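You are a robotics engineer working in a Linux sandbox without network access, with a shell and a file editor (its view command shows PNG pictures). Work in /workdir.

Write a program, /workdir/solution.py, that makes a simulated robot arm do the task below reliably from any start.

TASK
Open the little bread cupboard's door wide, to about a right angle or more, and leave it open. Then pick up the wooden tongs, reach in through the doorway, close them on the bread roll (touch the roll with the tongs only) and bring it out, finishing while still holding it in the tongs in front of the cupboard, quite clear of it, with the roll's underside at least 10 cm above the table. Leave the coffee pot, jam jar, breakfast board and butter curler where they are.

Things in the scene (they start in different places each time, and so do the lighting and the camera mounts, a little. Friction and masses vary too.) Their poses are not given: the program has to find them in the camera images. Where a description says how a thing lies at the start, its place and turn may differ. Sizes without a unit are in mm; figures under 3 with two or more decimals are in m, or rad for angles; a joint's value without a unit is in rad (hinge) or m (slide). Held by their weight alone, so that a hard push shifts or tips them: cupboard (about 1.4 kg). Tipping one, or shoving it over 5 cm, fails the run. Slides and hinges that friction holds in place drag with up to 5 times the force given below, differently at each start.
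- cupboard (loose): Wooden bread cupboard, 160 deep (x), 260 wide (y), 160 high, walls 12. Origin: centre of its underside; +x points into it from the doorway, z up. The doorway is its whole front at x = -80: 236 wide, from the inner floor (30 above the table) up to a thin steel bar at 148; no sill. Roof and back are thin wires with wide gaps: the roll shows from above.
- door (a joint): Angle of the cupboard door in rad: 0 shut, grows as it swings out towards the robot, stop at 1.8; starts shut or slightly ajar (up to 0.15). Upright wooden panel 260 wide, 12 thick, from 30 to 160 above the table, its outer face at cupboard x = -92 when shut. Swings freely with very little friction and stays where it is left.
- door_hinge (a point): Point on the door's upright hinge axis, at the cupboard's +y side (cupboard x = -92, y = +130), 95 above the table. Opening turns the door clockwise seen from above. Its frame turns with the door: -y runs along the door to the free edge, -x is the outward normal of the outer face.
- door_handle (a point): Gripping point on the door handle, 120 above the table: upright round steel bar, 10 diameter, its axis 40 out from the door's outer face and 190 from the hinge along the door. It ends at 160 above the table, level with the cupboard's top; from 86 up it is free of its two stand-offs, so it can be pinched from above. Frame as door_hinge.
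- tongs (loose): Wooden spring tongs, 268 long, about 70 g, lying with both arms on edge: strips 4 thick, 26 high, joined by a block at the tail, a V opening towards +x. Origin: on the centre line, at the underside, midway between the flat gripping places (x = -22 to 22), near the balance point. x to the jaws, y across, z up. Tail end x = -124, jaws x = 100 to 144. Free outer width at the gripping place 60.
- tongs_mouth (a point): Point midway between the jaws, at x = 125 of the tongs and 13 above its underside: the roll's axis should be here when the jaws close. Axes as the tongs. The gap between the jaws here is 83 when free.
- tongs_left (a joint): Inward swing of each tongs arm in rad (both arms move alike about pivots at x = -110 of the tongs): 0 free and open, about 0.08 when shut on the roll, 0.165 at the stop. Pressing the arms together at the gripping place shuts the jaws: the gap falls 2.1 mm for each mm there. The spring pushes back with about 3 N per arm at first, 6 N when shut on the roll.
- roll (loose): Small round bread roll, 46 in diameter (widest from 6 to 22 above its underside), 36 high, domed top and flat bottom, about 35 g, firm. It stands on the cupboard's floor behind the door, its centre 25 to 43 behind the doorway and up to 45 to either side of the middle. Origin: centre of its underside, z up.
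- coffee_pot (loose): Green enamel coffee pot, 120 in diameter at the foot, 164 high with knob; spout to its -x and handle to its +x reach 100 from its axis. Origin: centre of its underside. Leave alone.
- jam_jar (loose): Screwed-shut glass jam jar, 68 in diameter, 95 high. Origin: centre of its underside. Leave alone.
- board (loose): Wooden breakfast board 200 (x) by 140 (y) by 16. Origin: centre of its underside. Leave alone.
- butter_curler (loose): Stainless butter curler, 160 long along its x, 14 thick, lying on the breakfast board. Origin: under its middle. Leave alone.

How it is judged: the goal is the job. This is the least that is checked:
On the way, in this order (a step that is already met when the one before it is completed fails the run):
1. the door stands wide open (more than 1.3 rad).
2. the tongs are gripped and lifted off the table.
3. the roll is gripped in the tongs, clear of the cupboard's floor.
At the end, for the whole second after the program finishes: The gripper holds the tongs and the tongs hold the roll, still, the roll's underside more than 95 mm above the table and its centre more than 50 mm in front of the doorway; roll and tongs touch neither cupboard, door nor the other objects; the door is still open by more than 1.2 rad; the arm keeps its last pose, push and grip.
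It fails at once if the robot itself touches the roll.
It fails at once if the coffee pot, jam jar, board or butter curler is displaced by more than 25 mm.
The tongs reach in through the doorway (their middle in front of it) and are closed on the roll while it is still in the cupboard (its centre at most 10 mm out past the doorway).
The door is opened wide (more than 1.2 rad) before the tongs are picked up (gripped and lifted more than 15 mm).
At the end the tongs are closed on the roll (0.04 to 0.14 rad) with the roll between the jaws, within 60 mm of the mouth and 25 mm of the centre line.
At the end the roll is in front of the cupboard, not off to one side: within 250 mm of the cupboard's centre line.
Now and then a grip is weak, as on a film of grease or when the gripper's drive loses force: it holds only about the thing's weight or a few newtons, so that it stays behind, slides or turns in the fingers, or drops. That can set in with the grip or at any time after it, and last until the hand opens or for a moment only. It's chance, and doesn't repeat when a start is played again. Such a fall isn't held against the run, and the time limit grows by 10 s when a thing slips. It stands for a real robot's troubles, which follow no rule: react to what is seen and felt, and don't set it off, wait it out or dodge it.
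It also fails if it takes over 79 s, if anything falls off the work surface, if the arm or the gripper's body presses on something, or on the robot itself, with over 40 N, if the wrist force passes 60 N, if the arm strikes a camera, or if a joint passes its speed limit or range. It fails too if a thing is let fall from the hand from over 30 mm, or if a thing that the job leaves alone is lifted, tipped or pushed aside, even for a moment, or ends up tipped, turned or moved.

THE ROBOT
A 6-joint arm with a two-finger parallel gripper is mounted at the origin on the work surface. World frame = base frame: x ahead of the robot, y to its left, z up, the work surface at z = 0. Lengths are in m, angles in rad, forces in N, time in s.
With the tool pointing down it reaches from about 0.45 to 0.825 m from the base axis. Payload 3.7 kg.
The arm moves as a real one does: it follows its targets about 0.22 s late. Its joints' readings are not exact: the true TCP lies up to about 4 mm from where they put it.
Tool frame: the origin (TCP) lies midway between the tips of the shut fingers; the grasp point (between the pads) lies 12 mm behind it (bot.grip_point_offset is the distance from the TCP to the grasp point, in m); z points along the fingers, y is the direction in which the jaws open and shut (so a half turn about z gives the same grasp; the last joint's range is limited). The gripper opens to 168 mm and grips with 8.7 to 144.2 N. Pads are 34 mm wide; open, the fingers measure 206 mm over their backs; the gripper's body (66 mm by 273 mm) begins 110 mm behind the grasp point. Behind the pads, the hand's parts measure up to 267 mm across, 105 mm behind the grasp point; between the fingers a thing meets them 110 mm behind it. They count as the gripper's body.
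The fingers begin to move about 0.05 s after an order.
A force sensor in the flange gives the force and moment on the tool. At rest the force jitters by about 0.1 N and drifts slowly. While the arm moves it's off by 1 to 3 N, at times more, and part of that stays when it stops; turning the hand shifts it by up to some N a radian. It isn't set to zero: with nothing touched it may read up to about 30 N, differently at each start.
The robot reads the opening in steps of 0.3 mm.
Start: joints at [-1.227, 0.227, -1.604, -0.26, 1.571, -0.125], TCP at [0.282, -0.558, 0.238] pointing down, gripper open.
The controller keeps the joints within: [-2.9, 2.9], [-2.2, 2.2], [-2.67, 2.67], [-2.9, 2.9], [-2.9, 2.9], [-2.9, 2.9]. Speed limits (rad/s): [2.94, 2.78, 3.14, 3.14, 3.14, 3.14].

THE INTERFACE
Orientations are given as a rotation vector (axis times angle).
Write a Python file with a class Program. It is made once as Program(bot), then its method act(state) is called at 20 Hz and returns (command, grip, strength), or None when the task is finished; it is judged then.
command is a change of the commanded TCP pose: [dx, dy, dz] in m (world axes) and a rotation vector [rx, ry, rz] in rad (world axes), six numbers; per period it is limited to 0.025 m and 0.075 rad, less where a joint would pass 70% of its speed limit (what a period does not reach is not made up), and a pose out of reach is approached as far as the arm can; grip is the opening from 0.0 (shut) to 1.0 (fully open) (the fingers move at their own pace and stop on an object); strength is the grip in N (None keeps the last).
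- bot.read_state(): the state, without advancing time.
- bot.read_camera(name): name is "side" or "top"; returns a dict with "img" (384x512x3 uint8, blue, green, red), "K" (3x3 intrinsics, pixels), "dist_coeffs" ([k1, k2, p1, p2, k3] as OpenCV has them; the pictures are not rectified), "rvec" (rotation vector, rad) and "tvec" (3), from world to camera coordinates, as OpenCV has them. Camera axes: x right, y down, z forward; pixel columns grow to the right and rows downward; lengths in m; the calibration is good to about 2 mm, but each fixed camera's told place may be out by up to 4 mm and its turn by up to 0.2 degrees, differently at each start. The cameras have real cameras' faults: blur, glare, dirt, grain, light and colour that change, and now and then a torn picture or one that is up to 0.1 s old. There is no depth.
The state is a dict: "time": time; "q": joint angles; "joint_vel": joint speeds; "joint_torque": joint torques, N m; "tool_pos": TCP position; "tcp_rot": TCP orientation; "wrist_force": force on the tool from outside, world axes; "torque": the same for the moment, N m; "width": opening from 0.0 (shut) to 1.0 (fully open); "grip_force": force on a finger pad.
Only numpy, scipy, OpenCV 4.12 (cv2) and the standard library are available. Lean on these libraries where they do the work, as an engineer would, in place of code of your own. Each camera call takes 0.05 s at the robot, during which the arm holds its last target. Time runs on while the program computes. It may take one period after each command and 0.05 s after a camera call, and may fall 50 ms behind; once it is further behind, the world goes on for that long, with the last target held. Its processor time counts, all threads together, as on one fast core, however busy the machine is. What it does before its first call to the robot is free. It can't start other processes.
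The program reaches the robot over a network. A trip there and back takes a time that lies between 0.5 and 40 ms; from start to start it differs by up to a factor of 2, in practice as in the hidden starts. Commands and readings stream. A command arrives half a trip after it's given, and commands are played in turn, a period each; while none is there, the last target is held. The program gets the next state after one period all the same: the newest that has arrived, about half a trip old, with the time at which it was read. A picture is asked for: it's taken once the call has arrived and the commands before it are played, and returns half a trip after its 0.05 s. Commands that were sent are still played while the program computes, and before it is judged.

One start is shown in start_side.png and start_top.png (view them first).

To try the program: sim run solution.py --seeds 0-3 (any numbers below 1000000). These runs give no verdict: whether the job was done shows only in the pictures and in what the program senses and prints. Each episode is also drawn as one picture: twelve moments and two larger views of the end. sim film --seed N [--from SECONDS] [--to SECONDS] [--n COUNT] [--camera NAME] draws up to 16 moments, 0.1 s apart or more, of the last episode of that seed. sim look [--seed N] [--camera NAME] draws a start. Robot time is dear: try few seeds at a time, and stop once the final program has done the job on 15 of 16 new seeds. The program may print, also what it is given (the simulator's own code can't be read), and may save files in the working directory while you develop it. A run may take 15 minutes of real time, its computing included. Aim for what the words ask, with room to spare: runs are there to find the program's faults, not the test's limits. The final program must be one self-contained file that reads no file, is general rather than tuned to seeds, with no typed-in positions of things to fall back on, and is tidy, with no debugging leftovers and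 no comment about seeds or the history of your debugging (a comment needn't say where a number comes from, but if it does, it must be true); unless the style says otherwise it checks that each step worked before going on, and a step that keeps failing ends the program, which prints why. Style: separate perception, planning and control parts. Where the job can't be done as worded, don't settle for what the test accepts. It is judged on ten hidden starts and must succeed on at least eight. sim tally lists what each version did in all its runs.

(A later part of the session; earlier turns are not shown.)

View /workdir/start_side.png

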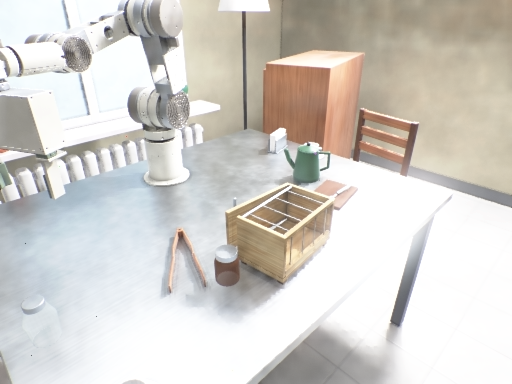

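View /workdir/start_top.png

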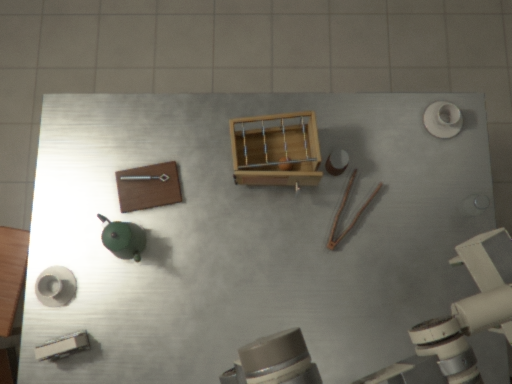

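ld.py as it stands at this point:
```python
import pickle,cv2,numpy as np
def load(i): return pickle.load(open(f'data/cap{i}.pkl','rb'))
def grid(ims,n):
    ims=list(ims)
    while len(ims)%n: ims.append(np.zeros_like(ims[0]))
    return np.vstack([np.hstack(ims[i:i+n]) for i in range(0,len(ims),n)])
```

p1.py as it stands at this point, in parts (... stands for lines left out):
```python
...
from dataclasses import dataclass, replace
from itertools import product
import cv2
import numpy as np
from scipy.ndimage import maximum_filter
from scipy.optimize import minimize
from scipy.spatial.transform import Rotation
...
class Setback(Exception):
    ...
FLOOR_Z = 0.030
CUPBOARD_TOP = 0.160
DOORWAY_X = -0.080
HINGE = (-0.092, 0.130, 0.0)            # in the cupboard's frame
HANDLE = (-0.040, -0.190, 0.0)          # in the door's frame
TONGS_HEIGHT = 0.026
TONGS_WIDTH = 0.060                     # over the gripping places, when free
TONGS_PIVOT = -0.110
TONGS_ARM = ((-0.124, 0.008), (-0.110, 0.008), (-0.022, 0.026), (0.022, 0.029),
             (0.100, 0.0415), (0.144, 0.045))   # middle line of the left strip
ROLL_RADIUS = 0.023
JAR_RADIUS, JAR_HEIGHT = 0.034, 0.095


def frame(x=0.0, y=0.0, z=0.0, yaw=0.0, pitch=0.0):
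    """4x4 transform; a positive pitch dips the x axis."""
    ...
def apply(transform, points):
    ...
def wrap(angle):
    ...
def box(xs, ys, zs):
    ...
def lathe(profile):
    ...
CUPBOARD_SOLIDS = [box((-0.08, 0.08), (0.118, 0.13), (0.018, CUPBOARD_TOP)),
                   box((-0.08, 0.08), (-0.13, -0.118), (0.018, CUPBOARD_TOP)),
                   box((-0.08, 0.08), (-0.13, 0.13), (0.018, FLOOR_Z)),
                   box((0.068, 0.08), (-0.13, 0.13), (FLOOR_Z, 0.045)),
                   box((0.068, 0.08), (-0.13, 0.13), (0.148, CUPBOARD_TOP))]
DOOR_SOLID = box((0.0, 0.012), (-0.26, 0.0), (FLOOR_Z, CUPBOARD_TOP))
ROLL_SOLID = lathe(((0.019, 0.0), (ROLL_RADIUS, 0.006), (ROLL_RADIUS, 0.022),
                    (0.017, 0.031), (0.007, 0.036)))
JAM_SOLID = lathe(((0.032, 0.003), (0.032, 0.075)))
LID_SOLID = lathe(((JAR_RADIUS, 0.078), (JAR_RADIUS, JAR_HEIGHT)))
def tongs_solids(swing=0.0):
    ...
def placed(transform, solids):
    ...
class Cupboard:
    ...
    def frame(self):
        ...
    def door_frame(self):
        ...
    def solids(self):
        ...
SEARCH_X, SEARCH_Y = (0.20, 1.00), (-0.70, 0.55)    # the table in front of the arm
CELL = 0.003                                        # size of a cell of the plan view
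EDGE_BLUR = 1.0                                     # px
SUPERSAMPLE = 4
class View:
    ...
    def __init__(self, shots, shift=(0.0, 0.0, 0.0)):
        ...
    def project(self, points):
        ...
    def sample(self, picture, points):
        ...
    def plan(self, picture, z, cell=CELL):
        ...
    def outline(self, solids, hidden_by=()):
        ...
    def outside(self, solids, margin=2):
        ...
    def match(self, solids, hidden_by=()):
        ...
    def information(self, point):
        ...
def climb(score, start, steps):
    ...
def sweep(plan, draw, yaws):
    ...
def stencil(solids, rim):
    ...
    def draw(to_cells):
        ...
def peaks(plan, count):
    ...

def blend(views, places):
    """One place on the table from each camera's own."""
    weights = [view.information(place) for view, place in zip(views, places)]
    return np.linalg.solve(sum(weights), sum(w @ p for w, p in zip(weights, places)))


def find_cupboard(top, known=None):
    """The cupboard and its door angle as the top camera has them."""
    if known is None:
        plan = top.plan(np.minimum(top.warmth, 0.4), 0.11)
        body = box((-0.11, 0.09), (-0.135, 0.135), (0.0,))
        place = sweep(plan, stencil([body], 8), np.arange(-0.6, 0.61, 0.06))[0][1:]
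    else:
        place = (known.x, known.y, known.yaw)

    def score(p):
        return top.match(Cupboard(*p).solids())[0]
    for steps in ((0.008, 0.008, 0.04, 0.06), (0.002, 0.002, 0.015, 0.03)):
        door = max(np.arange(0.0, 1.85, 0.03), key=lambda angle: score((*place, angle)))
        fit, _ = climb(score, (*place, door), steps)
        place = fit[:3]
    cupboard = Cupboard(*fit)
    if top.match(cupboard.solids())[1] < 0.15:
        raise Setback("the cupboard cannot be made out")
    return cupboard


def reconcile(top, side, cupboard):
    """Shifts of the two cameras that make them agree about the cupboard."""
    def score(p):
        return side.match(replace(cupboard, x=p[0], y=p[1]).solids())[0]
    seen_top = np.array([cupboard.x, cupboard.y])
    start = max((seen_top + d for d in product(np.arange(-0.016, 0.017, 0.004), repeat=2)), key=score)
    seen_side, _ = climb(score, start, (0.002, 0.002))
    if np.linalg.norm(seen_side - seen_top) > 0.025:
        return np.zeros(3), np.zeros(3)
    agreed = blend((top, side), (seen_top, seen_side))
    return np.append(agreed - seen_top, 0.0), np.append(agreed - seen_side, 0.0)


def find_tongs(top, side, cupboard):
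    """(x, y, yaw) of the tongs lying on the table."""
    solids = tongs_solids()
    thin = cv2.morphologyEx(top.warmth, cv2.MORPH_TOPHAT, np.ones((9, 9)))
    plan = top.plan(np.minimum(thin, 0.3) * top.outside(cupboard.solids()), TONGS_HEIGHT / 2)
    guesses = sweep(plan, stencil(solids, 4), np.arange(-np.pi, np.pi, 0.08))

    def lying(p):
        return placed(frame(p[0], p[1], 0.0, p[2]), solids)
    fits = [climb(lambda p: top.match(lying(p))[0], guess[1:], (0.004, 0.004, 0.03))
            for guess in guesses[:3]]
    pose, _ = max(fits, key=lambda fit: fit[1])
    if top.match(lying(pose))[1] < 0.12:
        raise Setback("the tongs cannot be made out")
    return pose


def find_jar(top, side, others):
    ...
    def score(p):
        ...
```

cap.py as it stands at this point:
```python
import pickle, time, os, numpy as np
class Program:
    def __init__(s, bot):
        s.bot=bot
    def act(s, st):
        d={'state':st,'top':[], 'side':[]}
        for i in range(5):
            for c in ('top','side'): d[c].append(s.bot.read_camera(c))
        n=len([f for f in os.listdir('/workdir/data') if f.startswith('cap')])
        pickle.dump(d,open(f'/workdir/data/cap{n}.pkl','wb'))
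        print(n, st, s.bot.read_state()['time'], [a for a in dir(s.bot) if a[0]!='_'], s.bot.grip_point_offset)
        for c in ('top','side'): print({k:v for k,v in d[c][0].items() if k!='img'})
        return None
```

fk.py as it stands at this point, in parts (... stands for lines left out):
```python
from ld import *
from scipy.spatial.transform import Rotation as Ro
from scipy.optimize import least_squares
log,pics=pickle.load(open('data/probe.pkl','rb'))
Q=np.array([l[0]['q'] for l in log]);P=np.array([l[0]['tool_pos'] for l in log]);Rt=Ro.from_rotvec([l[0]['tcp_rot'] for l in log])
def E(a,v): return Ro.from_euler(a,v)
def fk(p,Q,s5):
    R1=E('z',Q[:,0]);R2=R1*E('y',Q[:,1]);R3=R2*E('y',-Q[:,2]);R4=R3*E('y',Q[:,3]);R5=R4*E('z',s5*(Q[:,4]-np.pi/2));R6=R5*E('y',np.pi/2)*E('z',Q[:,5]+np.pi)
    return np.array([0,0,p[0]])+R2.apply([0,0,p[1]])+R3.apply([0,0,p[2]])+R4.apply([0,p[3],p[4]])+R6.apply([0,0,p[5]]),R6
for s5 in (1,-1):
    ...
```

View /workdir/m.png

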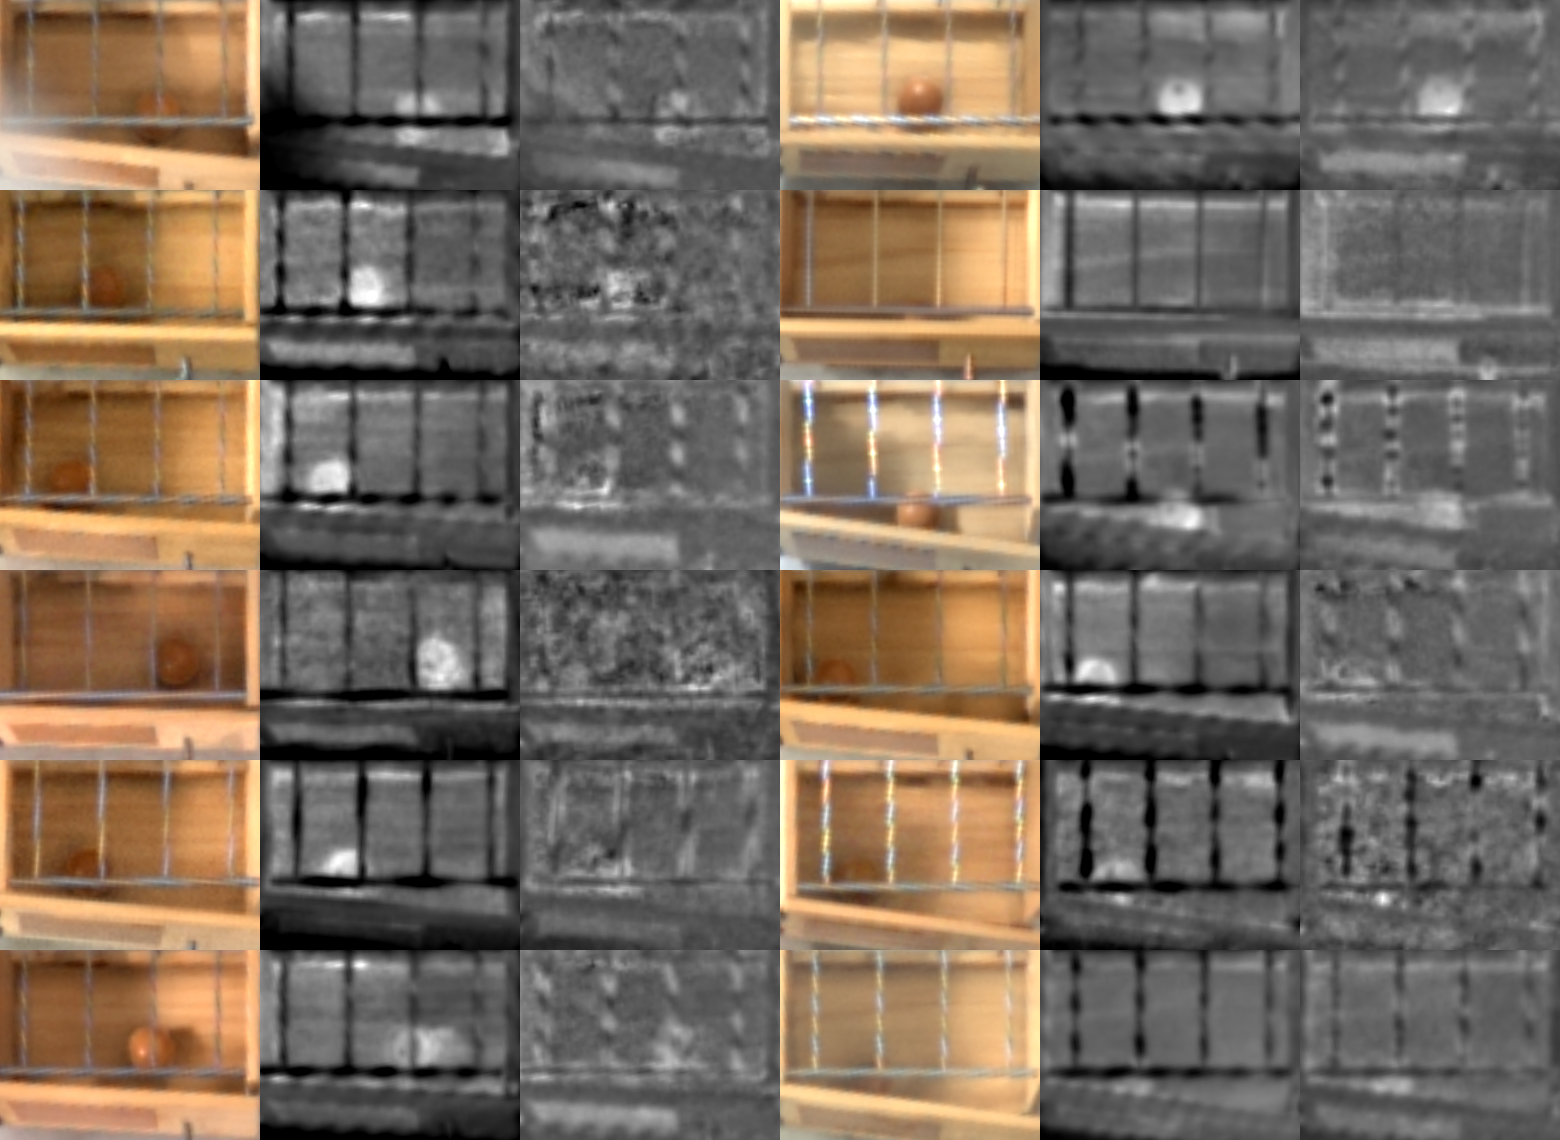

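```bash
cd /workdir; python3 - <<'E'
s=open('p1.py').read()
s=s.replace('''((-0.124, 0.008), (-0.110, 0.008), (-0.022, 0.026), (0.022, 0.029),
             (0.100, 0.0415), (0.144, 0.045)) ''','''((-0.124, 0.006), (-0.110, 0.007), (-0.022, 0.027), (0.022, 0.029),
             (0.100, 0.0415), (0.144, 0.0455))''')
a=s.index('def reconcile');b=s.index('def find_tongs')
s=s[:a]+s[b:]
s=s.replace('def find_tongs(top, side, cupboard):\n    """(x, y, yaw) of the tongs lying on the table."""','def find_tongs(top, cupboard):\n    """(x, y, yaw) of the tongs lying on the table, as the top camera has them."""')
s+='''

def reconcile(top, side, tongs, jar):
    """Shifts of the two cameras that make them agree about where the tongs lie."""
    solids, jam, lid = tongs_solids(), *placed(frame(*jar), (JAM_SOLID, LID_SOLID))

    def score(p):
        return side.match([*placed(frame(*p, 0.0, tongs[2]), solids), jam], [lid])[0]
    seen_top = tongs[:2]
    start = max((seen_top + d for d in product((-0.008, 0.0, 0.008), repeat=2)), key=score)
    seen_side, _ = climb(score, start, (0.003, 0.003))
    if np.linalg.norm(seen_side - seen_top) > 0.02:
        return np.zeros(3), np.zeros(3)
    weights = [view.information(seen_top) for view in (top, side)]
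    agreed = np.linalg.solve(sum(weights), weights[0] @ seen_top + weights[1] @ seen_side)
    return np.append(agreed - seen_top, 0.0), np.append(agreed - seen_side, 0.0)


def find_roll_inside(top, cupboard):
    """The roll's underside if it stands on the cupboard's floor, else None."""
    x, y = np.meshgrid(np.arange(-0.11, 0.06, 0.001), np.arange(-0.115, 0.115, 0.001), indexing="ij")
    grid = apply(cupboard.frame, np.dstack([x, y, np.full_like(x, FLOOR_Z + 0.018)]))
    red = top.sample(cv2.morphologyEx(top.log[..., 2] - top.log[..., 1], cv2.MORPH_CLOSE, np.ones((4, 4))), grid)
    red = np.maximum(red, np.median(red))
    r = np.hypot(*np.mgrid[-32:33, -32:33])
    disc, ring = r < 21, (r > 25) & (r < 32)
    response = cv2.filter2D(red, -1, disc / disc.sum() - ring / ring.sum())
    i = np.unravel_index(response.argmax(), response.shape)
    return np.append(grid[i][:2], FLOOR_Z) if response[i] > 0.03 else None


def tongs_in_hand(side, expected, swing):
    """How the held tongs differ from the `expected` frame: (forward, up, pitch), or None if unseen."""
    solids = tongs_solids(swing)
    pivot = frame(z=TONGS_HEIGHT / 2)

    def seen(p):
        return placed(expected @ pivot @ frame(p[0], 0.0, p[1] - TONGS_HEIGHT / 2, 0.0, 0.0)
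                      @ pivot @ frame(pitch=p[2]) @ np.linalg.inv(pivot), solids)

    def score(p):
        return side.match(seen(p))[0]
    start = max(((0.0, dz, pitch) for dz in (-0.008, 0.0, 0.006) for pitch in np.arange(-0.9, 1.1, 0.05)), key=score)
    fit, _ = climb(score, start, (0.005, 0.003, 0.03))
    return fit, side.match(seen(fit))[1]
'''
a=s.index('def blend');b=s.index('def find_cupboard')
s=s[:a]+s[b:]
open('p1.py','w').write(s)
E
cat > p2.py <<'E'


@dataclass(frozen=True)
class Scene:
    cupboard: Cupboard
    tongs: np.ndarray           # x, y, yaw
    jar: np.ndarray             # x, y
    roll: np.ndarray | None     # centre of its underside


class Eyes:
    """Takes the pictures and keeps the corrections to the cameras' told places."""

    def __init__(self, bot):
        self.bot = bot
        self.shift = None

    def shots(self, name, count):
        return [self.bot.read_camera(name) for _ in range(count)]

    def survey(self, earlier=None):
        """Everything on the table; the arm must be out of the way."""
        top_shots, side_shots = self.shots("top", 5), self.shots("side", 3)
        shift = self.shift or (np.zeros(3), np.zeros(3))
        top, side = View(top_shots, shift[0]), View(side_shots, shift[1])
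        cupboard = find_cupboard(top, earlier and earlier.cupboard)
        tongs = find_tongs(top, cupboard)
        if earlier:
            return Scene(cupboard, tongs, earlier.jar, find_roll_inside(top, cupboard))
        jar = find_jar(top, side, cupboard.solids() + placed(frame(*tongs[:2], 0.0, tongs[2]), tongs_solids()))
        self.shift = reconcile(top, side, tongs, jar)
        dx, dy, _ = self.shift[0]
        return Scene(replace(cupboard, x=cupboard.x + dx, y=cupboard.y + dy), tongs + (dx, dy, 0.0), jar, None)

    def held_tongs(self, expected, swing):
        return tongs_in_hand(View(self.shots("side", 3), self.shift[1]), expected, swing)


# ======================================================================================
# Planning. A hand pose is (x, y, z, yaw, pitch) of the TCP: at yaw = pitch = 0 the fingers
# point down and the jaws open along y. Yaw is not wrapped, so that it tells how far the
# last joint is wound.
# ======================================================================================

SHOULDER_Z, UPPER_ARM, FOREARM, WRIST_OFFSET, WRIST, TOOL = 0.3096, 0.3346, 0.3257, 0.078, 0.2302, 0.3134
JOINT_RANGE = np.array([2.9, 2.2, 2.67, 2.9, 2.9, 2.9])
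JOINT_SPEED = np.array([2.94, 2.78, 3.14, 3.14, 3.14, 3.14])
FULL_OPENING = 0.168
FINGER_THICKNESS = 0.019

OVERHEAD = 0.205            # TCP height at which the fingers pass over everything
HANDLE_Z = 0.120            # TCP height when pinching the handle
DOOR_GOAL, DOOR_ENOUGH = 1.68, 1.55
PICK_Z = 0.006              # TCP above the underside of the tongs
CARRY_WIDTH = 0.056         # holds the tongs by their own spring, with the jaws still wide
REACH_PITCH = 0.20          # tongs nose down, so that the hand's body passes over the door
BITE = (0.121, 0.0, 0.013)  # where in the tongs the roll's axis is to be
BITE_HEIGHT = 0.022         # of that point above the roll's underside
PORCH = (-0.19, -0.08)      # in front of the doorway, in full sight of the side camera
SHOW_HEIGHT = 0.135         # the roll's underside at the end


def joints(poses):
    """Joint angles (elbow up) for hand poses; NaN where a pose is out of reach."""
    x, y, z, yaw, pitch = np.atleast_2d(poses).T
    lean = np.sin(pitch)
    wx, wy = x + TOOL * lean * np.cos(yaw), y + TOOL * lean * np.sin(yaw)
    with np.errstate(invalid="ignore"):
        base = np.arctan2(wy, wx) - np.arcsin(WRIST_OFFSET / np.hypot(wx, wy))
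        turn = yaw - base
        tilt = np.arctan2(np.cos(pitch), -lean * np.cos(turn))
        out = wx * np.cos(base) + wy * np.sin(base) - WRIST * np.sin(tilt)
        up = z + TOOL * np.cos(pitch) - SHOULDER_Z - WRIST * np.cos(tilt)
        elbow = np.arccos((out ** 2 + up ** 2 - UPPER_ARM ** 2 - FOREARM ** 2) / (2 * UPPER_ARM * FOREARM))
    shoulder = np.arctan2(out, up) - np.arctan2(FOREARM * np.sin(elbow), UPPER_ARM + FOREARM * np.cos(elbow))
    last = -turn + wrap(turn - np.arctan2(np.sin(turn) * np.cos(pitch), np.cos(turn)))
    return np.c_[base, shoulder, -elbow, tilt - shoulder - elbow,
                 np.pi / 2 - np.arcsin(lean * np.sin(turn)), last]


def reachable(poses):
    q = joints(poses)
    return bool(np.all(np.abs(q) < JOINT_RANGE - 0.07) and np.all(q[:, 2] < -0.35))


def along(waypoints):
    """Poses at short steps along the straight legs between waypoints."""
    legs = []
    for a, b in zip(waypoints, waypoints[1:]):
        length = np.linalg.norm((b - a) * (1, 1, 1, 0.15, 0.15))
        legs.append(np.linspace(a, b, 2 + int(length / 0.015)))
    return np.vstack(legs)


def at_height(pose, z):
    return np.array([pose[0], pose[1], z, pose[3], pose[4]])


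def unwound(x, y, yaw, period):
    """The yaw, up to multiples of `period`, that winds the last joint least at (x, y)."""
    base = np.arctan2(y, x) - WRIST_OFFSET / np.hypot(x, y)
    return yaw - period * np.round((yaw - base) / period)


def lattice(xs, ys, zs, step=0.02):
    return box(*(np.linspace(a, b, 1 + int(np.ceil((b - a) / step))) for a, b in (xs, ys, zs)))


def hand_points(opening):
    """Points on the fingers and on the underside of the body, in the hand's frame."""
    inner = opening / 2
    finger = lattice((-0.017, 0.017), (inner, inner + FINGER_THICKNESS), (0.0, 0.11))
    return np.vstack([finger, finger * (1, -1, 1), lattice((-0.033, 0.033), (-0.137, 0.137), (0.117, 0.117))])


def tongs_points():
    x = np.linspace(TONGS_ARM[0][0], TONGS_ARM[-1][0], 15)
    y = np.interp(x, *zip(*TONGS_ARM))
    return np.vstack([np.c_[x, side * y, np.full_like(x, z)] for side in (-1, 1) for z in (0.0, TONGS_HEIGHT)])


def clearance(scene, poses, points, floor=True):
    """Least distance from points fixed in the hand to the cupboard, door and jar, over the poses."""
    world = np.vstack([apply(frame(*pose), points) for pose in poses])
    roof = box((-0.08, 0.08), (-0.13, 0.13), (0.148, CUPBOARD_TOP))
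    handle = box((-0.045, 0.0), (-0.195, -0.185), (0.04, CUPBOARD_TOP))
    walls = [s for s in CUPBOARD_SOLIDS if floor or s[:, 2].max() > FLOOR_Z]
    gaps = [np.maximum(np.hypot(*(world[:, :2] - scene.jar).T) - JAR_RADIUS, world[:, 2] - JAR_HEIGHT)]
    for place, solids in ((scene.cupboard.frame, [*walls, roof]), (scene.cupboard.door_frame, [DOOR_SOLID, handle])):
        local = apply(np.linalg.inv(place), world)
        gaps += [np.maximum(s.min(0) - local, local - s.max(0)).max(1) for s in solids]
    return min(gap.min() for gap in gaps)


def handle_pose(cupboard, angle):
    """Hand pose that pinches the handle, jaws along the door, with the door at `angle`."""
    x, y, _ = apply(replace(cupboard, door=angle).door_frame, HANDLE)
    return np.array([x, y, HANDLE_Z, cupboard.yaw - angle, 0.0])


@dataclass(frozen=True)
class Hold:
    """A way to hold the tongs: the hand is turned by `turn` (0 or +-pi) relative to them."""
    turn: float

    @property
    def tongs_frame(self):
        """The tongs in the hand's frame."""
        return frame(z=-PICK_Z, yaw=-self.turn)

    def pose(self, bite, yaw, pitch):
        """Hand pose that puts the tongs' bite at a point, with the tongs at this yaw and pitch."""
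        tcp = bite + apply(frame(yaw=yaw, pitch=pitch), np.subtract((0.0, 0.0, PICK_Z), BITE))
        return np.array([*tcp, yaw + self.turn, pitch * np.cos(self.turn)])


@dataclass(frozen=True)
class Fetch:
    """The hand's way from picking up the tongs to showing the roll."""
    hold: Hold
    opening: float
    pick: np.ndarray
    carry: list         # from the pick to the porch
    reach: list         # from the porch to the roll
    withdraw: list      # from the roll back to the porch
    show: np.ndarray


def pick_opening(scene, pick):
    """The opening that shares the room for the fingers between the tongs and their neighbours."""
    def margin(opening):
        return min((opening - TONGS_WIDTH) / 2, clearance(scene, [pick], hand_points(opening)))
    opening = max(np.arange(0.068, 0.089, 0.002), key=margin)
    if margin(opening) < 0.001:
        raise Setback("there is no room for the hand where the tongs lie")
    return opening


def plan_carry(scene, pick, porch, points):
    """The lowest clear way for the held tongs from the table to the porch."""
    for height in (0.06, 0.125, OVERHEAD):
        way = [at_height(pick, height), at_height(porch, max(height, porch[2])), porch]
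        if reachable(along([pick, *way])) and clearance(scene, along(way), points) > 0.02:
            return way
    return None


def plan_fetch(scene):
    """Choose the hold on the tongs and the line on which they reach for the roll."""
    cupboard = scene.cupboard
    x, y, tongs_yaw = scene.tongs
    bite = scene.roll + (0.0, 0.0, BITE_HEIGHT)
    depth = apply(np.linalg.inv(cupboard.frame), bite)[0] - DOORWAY_X
    porch_bite = apply(cupboard.frame, (*PORCH, FLOOR_Z + BITE_HEIGHT + 0.015))
    opening = pick_opening(scene, np.array([x, y, PICK_Z, tongs_yaw, 0.0]))
    for slant, turn in product((0.0, 0.1, -0.1, 0.2, 0.3, -0.2, 0.4), (0.0, np.pi, -np.pi)):
        hold, yaw = Hold(turn), cupboard.yaw + slant
        pick = np.array([x, y, PICK_Z, unwound(x, y, tongs_yaw + turn, 2 * np.pi), 0.0])
        back = np.array([np.cos(yaw), np.sin(yaw), 0.0]) * (depth + 0.055) / np.cos(slant)
        lift = np.array([0.0, 0.0, 0.015])
        porch, outside, at_roll, lifted, drawn, show = (
            hold.pose(point, yaw, REACH_PITCH) for point in
            (porch_bite, bite - back + lift / 3, bite, bite + lift, bite - back + lift,
             np.append(porch_bite[:2], SHOW_HEIGHT + BITE_HEIGHT)))
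        way = along([porch, outside, at_roll, lifted, drawn, porch, show])
        if not reachable([pick, *way]):
            continue
        hand, tongs = hand_points(CARRY_WIDTH), apply(hold.tongs_frame, tongs_points())
        if min(clearance(scene, way, hand), clearance(scene, way, tongs, floor=False)) < 0.008:
            continue
        carry = plan_carry(scene, pick, porch, np.vstack([hand, tongs]))
        if carry:
            return Fetch(hold, opening, pick, carry, [outside, at_roll], [lifted, drawn, porch], show)
    raise Setback("there is no clear way to the roll")


# ======================================================================================
# Control. Motions are generators that yield one command per period.
# ======================================================================================

PERIOD = 0.05
FAST, STEADY, SLOW = 0.45, 0.15, 0.04       # peak speeds of the TCP
TURN_SPEED = 1.35


def tool_rotation(pose):
    return Rotation.from_euler("ZYX", (pose[3], pose[4], np.pi))


class Arm:
    def __init__(self, state):
        self.state = state
        yaw, pitch, _ = Rotation.from_rotvec(state["tcp_rot"]).as_euler("ZYX")
        self.pose = np.array([*state["tool_pos"], yaw, pitch])      # as commanded
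        self.opening, self.strength = self.width, 20.0              # as commanded
        self.watch = None                                           # called every period

    @property
    def width(self):
        return self.state["width"] * FULL_OPENING

    @property
    def force(self):
        return np.array(self.state["wrist_force"])

    def step(self, pose):
        turn = (tool_rotation(pose) * tool_rotation(self.pose).inv()).as_rotvec()
        command = np.r_[pose[:3] - self.pose[:3], turn]
        self.pose = np.array(pose)
        yield command, self.opening / FULL_OPENING, self.strength
        if self.watch:
            self.watch()

    def wait(self, seconds):
        for _ in range(round(seconds / PERIOD)):
            yield from self.step(self.pose)

    def settle(self):
        """Wait until the arm has caught up with its target."""
        yield from self.wait(0.25)
        for _ in range(20):
            if np.linalg.norm(self.state["tool_pos"] - self.pose[:3]) < 0.0015 \
                    and np.abs(self.state["joint_vel"]).max() < 0.03:
                return
            yield from self.step(self.pose)

    def path(self, goal, speed):
        """Poses, one per period, on a smooth straight move within the joints' speed limits."""
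        line = np.linspace(self.pose, goal, 30)
        if not reachable(line):
            raise Setback("a pose on the way is out of reach")
        distance = np.linalg.norm(goal[:3] - self.pose[:3])
        cruise = max(distance / speed, np.linalg.norm(goal[3:] - self.pose[3:]) / TURN_SPEED,
                     (np.abs(np.diff(joints(line), axis=0)) * 29 / (0.55 * JOINT_SPEED)).max())
        ramp = np.hanning(11 if speed > SLOW else 5)[1:-1]
        pace = np.convolve(np.ones(1 + int(cruise / PERIOD)), ramp)
        return self.pose + np.outer(np.cumsum(pace) / pace.sum(), goal - self.pose)

    def move(self, goal, speed=FAST, max_force=None):
        """Go straight to `goal`; with `max_force`, back off and give up on meeting something."""
        rest, way = self.force, self.path(goal, speed)
        for i, pose in enumerate(way):
            yield from self.step(pose)
            if max_force and np.linalg.norm(self.force - rest) > max_force:
                for earlier in way[max(i - 10, 0):i][::-2]:
                    yield from self.step(earlier)
                raise Setback("the hand met something on its way")

    def grip(self, opening, strength, speed=0.15):
        """Move the fingers to an opening and wait for them to stop."""
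        self.strength = strength
        for self.opening in np.linspace(self.width, opening, 2 + int(abs(opening - self.width) / speed / PERIOD))[1:]:
            yield from self.step(self.pose)
        yield from self.wait(0.25)

    def follow_softly(self, poses, deadband):
        """Follow poses, giving way along the jaws to any force beyond `deadband`; returns the give."""
        def side_force():
            return Rotation.from_rotvec(self.state["tcp_rot"]).inv().apply(self.force)[1]
        rest, give = side_force(), 0.0
        for pose, self.opening in poses:
            load = side_force() - rest
            give += np.clip(np.sign(load) * max(abs(load) - deadband, 0.0) * 0.002, -0.01, 0.01) * PERIOD
            give = np.clip(give, -0.015, 0.015)
            self.trace = (load, give)
            yield from self.step(pose + give * np.array([-np.sin(pose[3]), np.cos(pose[3]), 0, 0, 0]))


# ======================================================================================
# The task.
# ======================================================================================

HANDLE_OPENING = 0.036


class Program:
    def __init__(self, bot):
        self.eyes = Eyes(bot)
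        self.arm = Arm(bot.read_state())
        self.home = self.arm.pose
        self.steps = self.run()

    def act(self, state):
        self.arm.state = state
        return next(self.steps, None)

    def say(self, message):
        print(f"{self.arm.state['time']:5.1f} s: {message}")

    def run(self):
        try:
            scene = self.eyes.survey()
            self.say(scene)
            yield from self.open_door(scene.cupboard)
            yield from self.go_home()
            scene = self.eyes.survey(scene)
            self.say(scene)
            plan = plan_fetch(scene)
            self.say((plan.hold, plan.opening, plan.pick, plan.carry[0][2], plan.show))
            yield from self.fetch(plan)
        except Setback as reason:
            self.say(f"giving up: {reason}")

    def go_home(self):
        arm = self.arm
        yield from arm.move(at_height(arm.pose, OVERHEAD))
        yield from arm.move(self.home)
        yield from arm.settle()

    def open_door(self, cupboard):
        arm = self.arm
        start = handle_pose(cupboard, cupboard.door)
        arm.opening = HANDLE_OPENING
        yield from arm.move(at_height(start, OVERHEAD))
        yield from arm.move(at_height(start, CUPBOARD_TOP + 0.012), STEADY)
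        yield from arm.settle()
        yield from arm.move(start, SLOW, max_force=6.0)
        yield from arm.settle()
        arm.strength = 12.0
        closing = [(start, opening) for opening in np.r_[np.linspace(HANDLE_OPENING, 0.006, 28), np.zeros(6)]]
        share = (1 - np.cos(np.linspace(0, np.pi, 66))) / 2
        swing = [(handle_pose(cupboard, angle), 0.0) for angle in cupboard.door + share * (DOOR_GOAL - cupboard.door)]
        yield from arm.follow_softly(closing + swing + swing[-1:] * 10, 2.0)
        yield from arm.grip(HANDLE_OPENING, 12.0, 0.08)

    def look(self, plan):
        arm = self.arm
        swing = (TONGS_WIDTH - arm.width) / 2 / -TONGS_PIVOT
        self.say((self.eyes.held_tongs(frame(*arm.pose) @ plan.hold.tongs_frame, swing), arm.width, arm.state["grip_force"]))

    def fetch(self, plan):
        arm = self.arm
        arm.opening = plan.opening
        yield from arm.move(at_height(plan.pick, OVERHEAD))
        yield from arm.move(at_height(plan.pick, TONGS_HEIGHT + 0.012), 0.25)
        yield from arm.settle()
        yield from arm.move(plan.pick, SLOW, max_force=6.0)
        yield from arm.settle()
        yield from arm.grip(CARRY_WIDTH, 25.0, 0.05)
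        yield from arm.move(plan.carry[0], STEADY)
        for pose in plan.carry[1:]:
            yield from arm.move(pose, 0.3)
        yield from arm.settle()
        self.look(plan)
        yield from arm.move(plan.reach[0], STEADY)
        yield from arm.move(plan.reach[1], 0.08, max_force=8.0)
        yield from arm.settle()
        yield from arm.grip(0.030, 25.0, 0.03)
        arm.opening = 0.0
        for pose in plan.withdraw:
            yield from arm.move(pose, STEADY)
        yield from arm.settle()
        self.look(plan)
        yield from arm.move(plan.show, STEADY)
        yield from arm.settle()
        self.look(plan)
E
sed -i 's|return placed(expected @ pivot @ frame(p\[0\], 0.0, p\[1\] - TONGS_HEIGHT / 2, 0.0, 0.0)|return placed(expected @ frame(p[0], 0.0, p[1])|' p1.py
cat > devtail.py <<'E'


import pickle, os
class _Bot:
    def __init__(s, b): s.b=b; s.pics=[]
    def read_state(s): return s.b.read_state()
    def read_camera(s, n):
        r=s.b.read_camera(n); s.pics.append((n,s.b.read_state()['time'],r)); return r
_P=Program
class Program(_P):
    def __init__(s, bot):
        s.b=_Bot(bot); s.log=[]; np.set_printoptions(precision=4,suppress=True,legacy='1.25',linewidth=250); super().__init__(s.b)
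    def act(s, st):
        try: r=super().act(st)
        except Exception:
            import traceback; print(traceback.format_exc()); r=None
        s.log.append((st,s.arm.pose.copy(),s.arm.opening,getattr(s.arm,'trace',None)))
        if r is None:
            n=len([f for f in os.listdir('/workdir/data') if f.startswith('run')])
            pickle.dump((s.log,s.b.pics),open(f'/workdir/data/run{n}.pkl','wb')); print('saved',n)
        return r
E
cat p1.py p2.py > solution.py; cat solution.py devtail.py > dev.py
python3 -c "
from solution import *
from ld import *
log,pics=pickle.load(open('data/probe.pkl','rb'))
for p in pics:
  st=p[0];e=Rotation.from_rotvec(st['tcp_rot']).as_euler('ZYX');print((joints(np.r_[st['tool_pos'],e[:2]])-st['q']).round(3))
"; sim run dev.py --seeds 3
```

```text
[[ 0.  0.  0.  0. -0.  0.]]
[[-0. -0. -0. -0.  0. -0.]]
[[-0.  0.  0.  0.  0. -0.]]
[[ 0.       nan    nan    nan -0.001  0.   ]]
[[ 0. -0. -0. -0. -0.  0.]]
[[-0.  0. -0. -0.  0. -0.]]
[[ 0.001  0.    -0.    -0.    -0.001  0.001]]
seed 3: ran (33.93 s, 1.44 s of it while the program computed)
  peaks (forces smoothed over 0.04 s; joint_speed as a share of its limit): {'wrist_N': 7.45, 'joint_speed': 0.46}
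  printed:
      0.0 s: Scene(cupboard=Cupboard(x=0.7235358753737096, y=0.04994761965669932, yaw=0.039914512177074306, door=0.024341862627338243), tongs=array([ 0.5046, -0.2834, -1.4736]), jar=array([ 0.6559, -0.2832]), roll=None)
     15.2 s: Scene(cupboard=Cupboard(x=0.7154362954902229, y=0.05059486268703673, yaw=0.07095767571846495, door=1.7102378493140973), tongs=array([ 0.5046, -0.2835, -1.4742]), jar=array([ 0.6559, -0.2832]), roll=array([0.6515, 0.034 , 0.03  ]))
     15.2 s: (Hold(turn=0.0), 0.08800000000000002, array([ 0.5046, -0.2835,  0.006 , -1.4742,  0.    ]), 0.06, array([ 0.4119, -0.0512,  0.1742,  0.071 ,  0.2   ]))
     24.2 s: ((array([-0.0046, -0.0058,  0.0062]), 0.19282276159215608), 0.056147315795738596, 3.156125396490097)
     30.9 s: ((array([ 0.0071, -0.0058,  0.0188]), 0.1557202351309852), 0.041743030591596245, 24.98195707798004)
     32.4 s: ((array([ 0.0008, -0.0095,  0.0116]), 0.21800012585835324), 0.041743030591596245, 24.981966018676758)
    saved 0
seed 3 drawn, picture: /workdir/pics/film_14_3.png
1 run
```

View /workdir/pics/film_14_3.png

```bash
cd /workdir; cat > lg.py <<'E'
import pickle,sys,numpy as np
from scipy.spatial.transform import Rotation as Ro
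np.set_printoptions(precision=2,suppress=True,linewidth=200)
log,pics=pickle.load(open(f'data/run{sys.argv[1]}.pkl','rb'))
a,b,k=float(sys.argv[2]),float(sys.argv[3]),int(sys.argv[4])
R0=Ro.from_rotvec(log[0][0]['tcp_rot']).inv();f0=R0.apply(log[0][0]['wrist_force']);t0=R0.apply(log[0][0]['torque'])
for st,p,o,tr in [l for l in log if a<=l[0]['time']<=b][::k]:
    R=Ro.from_rotvec(st['tcp_rot']).inv()
    print(f"{st['time']:.2f}",(st['tool_pos']*1e3).round(),f"w {st['width']*168:.1f}/{o*1e3:.0f} g {st['grip_force']:.1f}",R.apply(st['wrist_force'])-f0,(R.apply(st['torque'])-t0)*100,np.array(tr or (0,0))*(1,1e3))
E
python3 lg.py 0 4 13 3;python3 lg.py 0 18 34 6
```

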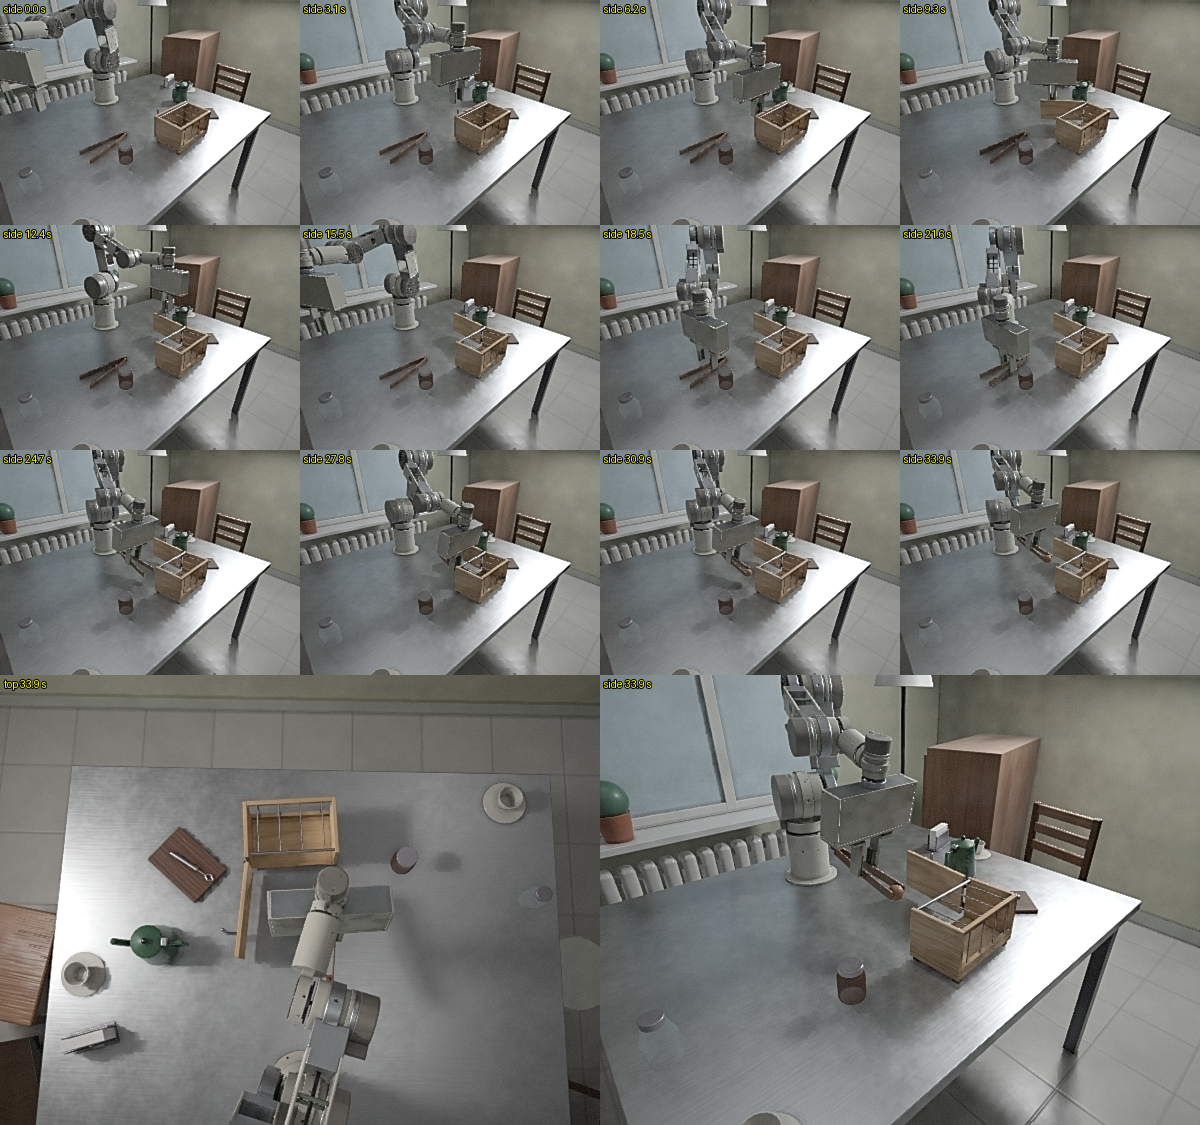

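```text
4.04 [590. -15. 173.] w 35.9/36 g 0.0 [0.71 4.51 0.09] [-4.   -0.66  3.37] [0. 0.]
4.19 [590. -15. 172.] w 35.9/36 g 0.0 [ 0.68  4.15 -0.2 ] [-4.56  2.02  4.36] [0. 0.]
4.34 [590. -15. 169.] w 35.9/36 g 0.0 [ 0.27  5.05 -0.01] [-5.39 -0.05  3.91] [0. 0.]
4.49 [589. -15. 163.] w 35.9/36 g 0.0 [ 0.61  4.47 -0.45] [-5.79  0.16  4.64] [0. 0.]
4.64 [589. -15. 157.] w 35.9/36 g 0.0 [0.31 3.89 0.1 ] [-3.95  0.47  3.61] [0. 0.]
4.79 [589. -15. 152.] w 35.9/36 g 0.0 [ 0.83  4.46 -0.05] [-5.96  0.95  3.42] [0. 0.]
4.94 [589. -15. 146.] w 35.9/36 g 0.0 [0.46 4.73 0.53] [-5.17  1.4   3.76] [0. 0.]
5.09 [589. -15. 140.] w 35.9/36 g 0.0 [ 1.26  4.96 -0.04] [-5.75  1.86  4.03] [0. 0.]
5.24 [589. -15. 134.] w 35.9/36 g 0.0 [ 1.04  4.38 -0.02] [-3.57  1.94  4.79] [0. 0.]
5.39 [589. -15. 129.] w 35.9/36 g 0.0 [ 0.81  4.77 -0.09] [-5.48 -0.14  3.54] [0. 0.]
5.54 [589. -15. 123.] w 35.9/36 g 0.0 [1.25 4.64 1.04] [-4.12 -0.09  4.39] [0. 0.]
5.69 [589. -15. 121.] w 35.9/36 g 0.0 [1.   4.61 0.5 ] [-4.08  1.31  4.99] [0. 0.]
5.84 [590. -15. 121.] w 35.3/33 g 0.0 [1.26 4.87 0.1 ] [-5.36  1.41  4.59] [0.26 0.  ]
5.99 [590. -15. 121.] w 32.0/29 g 0.0 [1.07 4.45 0.2 ] [-4.32  2.15  5.64] [-0.16  0.  ]
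6.14 [590. -15. 121.] w 28.8/26 g 0.0 [1.29 4.38 0.29] [-2.74  0.78  3.44] [-0.23  0.  ]
6.29 [589. -15. 121.] w 25.6/23 g 0.0 [ 1.17  4.2  -0.02] [-3.63  0.98  3.69] [-0.41  0.  ]
6.44 [589. -15. 121.] w 22.0/19 g 0.0 [ 1.32  4.2  -0.02] [-4.86  1.16  3.39] [-0.41  0.  ]
6.59 [589. -15. 121.] w 18.8/16 g 0.0 [ 1.44  4.28 -0.12] [-4.27  0.63  3.73] [-0.33  0.  ]
6.74 [589. -15. 121.] w 15.6/13 g 0.0 [ 1.23  4.3  -0.15] [-4.38  1.65  3.27] [-0.31  0.  ]
6.89 [589. -14. 121.] w 12.1/9 g 1.2 [1.75 1.8  0.09] [61.42 20.35  4.71] [-2.81 -0.33]
7.04 [589. -14. 121.] w 9.7/6 g 12.0 [1.66 2.82 0.36] [42.36 24.73  4.91] [-1.79 -0.48]
7.19 [589. -14. 121.] w 9.7/0 g 12.0 [1.56 2.7  0.35] [39.64 26.16  4.04] [-1.9  -0.48]
7.34 [589. -14. 121.] w 9.7/0 g 12.0 [1.86 2.16 0.17] [54.9  26.84  3.87] [-2.45 -0.52]
7.49 [589. -15. 121.] w 9.7/0 g 12.0 [1.62 2.41 0.03] [54.09 26.49  3.75] [-2.2  -0.61]
7.64 [589. -15. 120.] w 9.7/0 g 12.0 [ 2.04  1.63 -3.94] [75.9  34.63  2.57] [-2.98 -0.77]
7.79 [588. -15. 120.] w 9.7/0 g 12.0 [ 2.34  1.12 -5.87] [89.56 41.83  0.22] [-3.49 -1.19]
7.94 [583. -14. 120.] w 9.7/0 g 12.0 [ 2.71  1.07 -5.91] [86.52 40.39  2.15] [-3.54 -1.58]
8.09 [575. -13. 120.] w 9.7/0 g 12.0 [ 2.95  1.   -5.09] [85.22 40.39 -1.92] [-3.6  -2.08]
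8.24 [564. -10. 120.] w 9.7/0 g 12.0 [ 2.65  1.09 -4.18] [79.5  37.98 -2.6 ] [-3.52 -2.43]
8.39 [551.  -6. 120.] w 9.7/0 g 12.0 [ 2.44  2.2  -3.75] [75.12 34.43 -2.37] [-2.4  -2.74]
8.54 [536.   1. 120.] w 9.7/0 g 12.0 [ 3.29  0.99 -2.16] [74.16 35.03 -3.05] [-3.62 -3.22]
8.69 [520.  10. 120.] w 9.7/0 g 12.0 [ 2.61  0.53 -1.8 ] [64.76 33.11 -2.67] [-4.07 -3.89]
8.84 [503.  22. 120.] w 9.7/0 g 12.0 [ 1.98  0.5  -0.64] [62.78 31.5  -3.07] [-4.11 -4.54]
8.99 [486.  36. 121.] w 9.7/0 g 12.0 [ 3.21  0.12 -0.32] [59.05 30.4  -4.18] [-4.49 -5.29]
9.14 [471.  53. 121.] w 9.7/0 g 12.0 [ 2.87 -0.26  0.63] [55.7  28.7  -2.59] [-4.87 -6.19]
9.29 [458.  72. 121.] w 9.7/0 g 12.0 [ 1.9  -0.2   0.54] [53.72 26.32 -4.18] [-4.81 -7.06]
9.44 [446.  92. 121.] w 9.7/0 g 12.0 [ 1.63 -0.72  1.07] [54.83 26.65 -3.27] [-5.33 -7.92]
9.59 [437. 113. 121.] w 9.7/0 g 12.0 [ 1.68 -0.99  0.67] [57.24 25.57 -2.65] [-5.59 -9.08]
9.74 [430. 134. 121.] w 9.7/0 g 12.0 [ 2.09 -2.61  0.32] [67.71 29.51 -1.75] [ -7.22 -10.42]
9.89 [425. 154. 120.] w 9.7/0 g 12.0 [ 1.52 -2.69  0.99] [67.47 24.12 -2.13] [ -7.3  -11.81]
10.04 [422. 173. 120.] w 9.7/0 g 12.0 [-0.19 -2.77  1.34] [73.32 26.07 -2.61] [ -7.38 -13.31]
10.19 [421. 189. 120.] w 9.7/0 g 12.0 [ 0.07 -3.08  1.34] [75.93 26.93 -2.4 ] [ -7.69 -14.81]
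10.34 [421. 203. 120.] w 9.7/0 g 12.0 [ 0.47 -2.73  1.22] [75.93 25.36 -0.55] [ -7.34 -15.  ]
10.49 [422. 214. 120.] w 9.7/0 g 12.0 [-0.03 -2.53  0.27] [76.68 24.7   0.35] [ -7.14 -15.  ]
10.64 [423. 222. 120.] w 9.7/0 g 12.0 [-0.03 -3.25  1.48] [80.73 25.36  1.2 ] [ -7.86 -15.  ]
10.79 [424. 226. 120.] w 9.7/0 g 12.0 [-0.48 -3.38  1.09] [80.67 27.74  1.29] [ -7.99 -15.  ]
10.94 [425. 229. 120.] w 9.7/0 g 12.0 [-0.08 -3.55  0.85] [74.98 28.67  1.18] [ -8.16 -15.  ]
11.09 [425. 229. 121.] w 9.7/0 g 12.0 [-0.07 -3.57  1.42] [75.02 31.73  2.2 ] [ -8.18 -15.  ]
11.24 [425. 230. 121.] w 9.7/17 g 12.0 [ 0.06 -3.52  1.22] [73.93 31.92  1.62] [ -8.46 -15.  ]
11.39 [424. 230. 120.] w 18.5/28 g 0.0 [-1.02 -1.    0.72] [ 3.27 -2.38  0.31] [ -8.46 -15.  ]
11.54 [424. 231. 120.] w 29.7/36 g 0.0 [-1.01 -0.92  1.01] [ 2.03 -1.07  0.  ] [ -8.46 -15.  ]
11.69 [425. 231. 121.] w 35.6/36 g 0.0 [-1.44 -0.92  1.08] [ 2.3  -4.64 -0.18] [ -8.46 -15.  ]
11.84 [425. 230. 121.] w 35.9/36 g 0.0 [-1.47 -0.86  1.25] [ 1.84 -2.29 -0.04] [ -8.46 -15.  ]
11.99 [425. 230. 121.] w 35.9/36 g 0.0 [-1.68 -1.39  1.69] [ 5.56 -5.37 -0.46] [ -8.46 -15.  ]
12.14 [423. 230. 130.] w 35.9/36 g 0.0 [-1.8  -1.09  3.63] [ 1.39 -3.79 -0.53] [ -8.46 -15.  ]
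12.29 [425. 230. 162.] w 35.9/36 g 0.0 [-1.78 -0.74  0.37] [ 4.22 -4.92  0.34] [ -8.46 -15.  ]
12.44 [427. 231. 193.] w 35.9/36 g 0.0 [-1.96 -1.25 -1.28] [ 1.96 -4.74  0.85] [ -8.46 -15.  ]
12.59 [426. 230. 203.] w 35.9/36 g 0.0 [-3.33 -1.35  0.53] [  3.57 -16.61   2.65] [ -8.46 -15.  ]
12.74 [422. 218. 203.] w 35.9/36 g 0.0 [-5.64 -1.54  1.06] [  9.43 -41.01   1.08] [ -8.46 -15.  ]
12.89 [415. 180. 206.] w 35.9/36 g 0.0 [-4.04 -2.35  1.81] [  6.13 -31.59  -0.14] [ -8.46 -15.  ]
18.03 [ 505. -286.  137.] w 87.9/88 g 0.0 [-0.28 -0.75 -0.39] [ 0.98 -1.71  0.44] [ -8.46 -15.  ]
18.33 [ 504. -285.   68.] w 87.9/88 g 0.0 [-1.89 -1.12  0.71] [ 2.66 -0.35 -0.19] [ -8.46 -15.  ]
18.63 [ 504. -284.   40.] w 87.9/88 g 0.0 [-1.29 -0.95  0.77] [ 2.08 -1.72  0.43] [ -8.46 -15.  ]
18.93 [ 505. -284.   40.] w 87.9/88 g 0.0 [-1.01 -0.63  0.32] [ 0.36 -4.42 -0.53] [ -8.46 -15.  ]
19.23 [ 505. -284.   38.] w 87.9/88 g 0.0 [-0.9  -0.34 -0.16] [ 1.04 -2.09 -0.34] [ -8.46 -15.  ]
19.53 [ 505. -284.   29.] w 87.9/88 g 0.0 [-0.68 -0.9  -0.01] [ 0.89 -1.47  0.46] [ -8.46 -15.  ]
19.83 [ 505. -284.   18.] w 87.9/88 g 0.0 [-0.91 -1.35 -0.1 ] [ 1.93 -2.65  0.61] [ -8.46 -15.  ]
20.13 [ 504. -283.    8.] w 87.9/88 g 0.0 [-0.79 -0.65  0.86] [ 1.59 -2.61  0.41] [ -8.46 -15.  ]
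20.43 [ 505. -284.    7.] w 82.0/76 g 0.0 [-1.15 -0.22  0.05] [ 1.17 -2.53  0.59] [ -8.46 -15.  ]
20.73 [ 505. -284.    7.] w 67.3/61 g 0.0 [-1.08 -0.2   0.12] [ 2.16 -4.15  0.16] [ -8.46 -15.  ]
21.03 [ 505. -284.    7.] w 56.1/56 g 3.2 [-1.14 -0.74  0.01] [ 3.82 -0.12 -0.67] [ -8.46 -15.  ]
21.33 [ 505. -284.    7.] w 56.1/56 g 3.2 [-0.77 -0.6   0.47] [3.18 1.38 0.3 ] [ -8.46 -15.  ]
21.63 [ 503. -283.   20.] w 56.1/56 g 3.2 [-1.42 -0.54  2.61] [-1.11 -4.76 -0.56] [ -8.46 -15.  ]
21.93 [ 506. -284.   54.] w 56.1/56 g 3.2 [-0.92 -0.56 -0.08] [ 1.42 -1.4  -0.12] [ -8.46 -15.  ]
22.23 [ 503. -281.   60.] w 56.1/56 g 3.2 [ 0.79 -1.31  1.04] [ 7.13 17.08  1.03] [ -8.46 -15.  ]
22.53 [ 489. -245.   63.] w 56.1/56 g 3.2 [ 1.41 -0.52  0.82] [ 1.19 14.86  1.1 ] [ -8.46 -15.  ]
22.83 [ 468. -189.   70.] w 56.1/56 g 3.2 [1.67 1.56 1.3 ] [ 0.47 25.19  1.85] [ -8.46 -15.  ]
23.13 [ 445. -131.   77.] w 56.1/56 g 3.2 [1.72 2.75 0.37] [-4.81 40.55  1.23] [ -8.46 -15.  ]
23.43 [423. -75.  83.] w 56.1/56 g 3.2 [1.66 3.25 0.5 ] [ 9.78 49.18  4.01] [ -8.46 -15.  ]
23.73 [413. -53.  85.] w 56.1/56 g 3.2 [ 0.93  4.11 -0.09] [-0.91 56.31  3.74] [ -8.46 -15.  ]
24.03 [412. -52.  84.] w 56.1/56 g 3.2 [1.02 4.93 0.17] [-5.39 61.02  4.85] [ -8.46 -15.  ]
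24.55 [412. -51.  85.] w 56.1/56 g 3.2 [0.73 4.85 0.47] [-6.42 59.11  3.89] [ -8.46 -15.  ]
24.85 [416. -46.  84.] w 56.1/56 g 3.2 [-0.2   5.81  0.7 ] [-15.76  49.39   3.56] [ -8.46 -15.  ]
25.15 [437. -16.  79.] w 56.1/56 g 3.2 [0.9  5.3  0.26] [-5.61 59.56  4.7 ] [ -8.46 -15.  ]
25.45 [457.  13.  75.] w 56.1/56 g 3.2 [1.17 3.93 0.06] [ 5.75 68.1   4.7 ] [ -8.46 -15.  ]
25.75 [463.  19.  75.] w 56.1/56 g 3.2 [-0.03  4.5   0.61] [-5.33 53.64  4.57] [ -8.46 -15.  ]
26.05 [478.  21.  74.] w 56.1/56 g 3.2 [0.43 4.94 1.03] [-6.44 56.36  4.45] [ -8.46 -15.  ]
26.35 [500.  23.  72.] w 56.1/56 g 3.2 [0.54 4.54 0.46] [-5.82 59.89  3.59] [ -8.46 -15.  ]
26.65 [522.  25.  70.] w 56.1/56 g 3.2 [0.7  4.89 0.75] [-5.22 66.1   5.39] [ -8.46 -15.  ]
26.95 [531.  25.  70.] w 56.1/56 g 3.2 [0.94 4.82 0.45] [-4.75 63.03  5.66] [ -8.46 -15.  ]
27.25 [532.  25.  70.] w 51.1/47 g 3.8 [0.65 4.88 0.69] [-5.94 60.75  4.6 ] [ -8.46 -15.  ]
27.55 [532.  25.  70.] w 42.6/39 g 6.5 [0.25 4.7  0.95] [-6.99 59.7   4.24] [ -8.46 -15.  ]
27.85 [532.  25.  70.] w 41.7/30 g 25.0 [0.29 5.14 0.89] [-5.95 56.03  4.8 ] [ -8.46 -15.  ]
28.15 [532.  25.  70.] w 41.7/0 g 25.0 [0.23 5.05 0.73] [-5.28 56.24  5.15] [ -8.46 -15.  ]
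28.45 [531.  25.  70.] w 41.7/0 g 25.0 [1.12 4.56 1.77] [-5.39 63.92  4.76] [ -8.46 -15.  ]
28.75 [532.  25.  82.] w 41.7/0 g 25.0 [1.54 4.72 0.73] [-6.2  55.47  5.16] [ -8.46 -15.  ]
29.05 [528.  26.  84.] w 41.7/0 g 25.0 [2.22 4.46 0.95] [-2.91 68.36  4.02] [ -8.46 -15.  ]
29.35 [497.  24.  85.] w 41.7/0 g 25.0 [1.95 5.17 0.29] [-6.66 58.27  3.44] [ -8.46 -15.  ]
29.65 [468.  21.  86.] w 41.7/0 g 25.0 [0.66 4.78 1.15] [-5.82 45.84  4.08] [ -8.46 -15.  ]
29.95 [460.  17.  84.] w 41.7/0 g 25.0 [2.18 3.77 0.38] [ 3.87 66.15  3.96] [ -8.46 -15.  ]
30.25 [442. -10.  85.] w 41.7/0 g 25.0 [0.81 4.45 0.64] [-6.03 58.79  3.7 ] [ -8.46 -15.  ]
30.55 [420. -42.  85.] w 41.7/0 g 25.0 [0.94 5.76 1.07] [-15.91  51.1    3.43] [ -8.46 -15.  ]
30.85 [413. -50.  85.] w 41.7/0 g 25.0 [0.87 4.58 0.54] [-4.47 56.18  3.59] [ -8.46 -15.  ]
31.35 [411. -51.  86.] w 41.7/0 g 25.0 [0.93 4.62 2.38] [-4.46 57.23  4.51] [ -8.46 -15.  ]
31.65 [412. -51. 112.] w 41.7/0 g 25.0 [0.67 4.59 1.23] [-6.24 57.15  2.68] [ -8.46 -15.  ]
31.95 [413. -52. 152.] w 41.7/0 g 25.0 [1.26 4.85 0.6 ] [-6.84 55.27  4.08] [ -8.46 -15.  ]
32.25 [412. -51. 173.] w 41.7/0 g 25.0 [0.84 4.75 1.17] [-5.29 54.36  5.12] [ -8.46 -15.  ]
```

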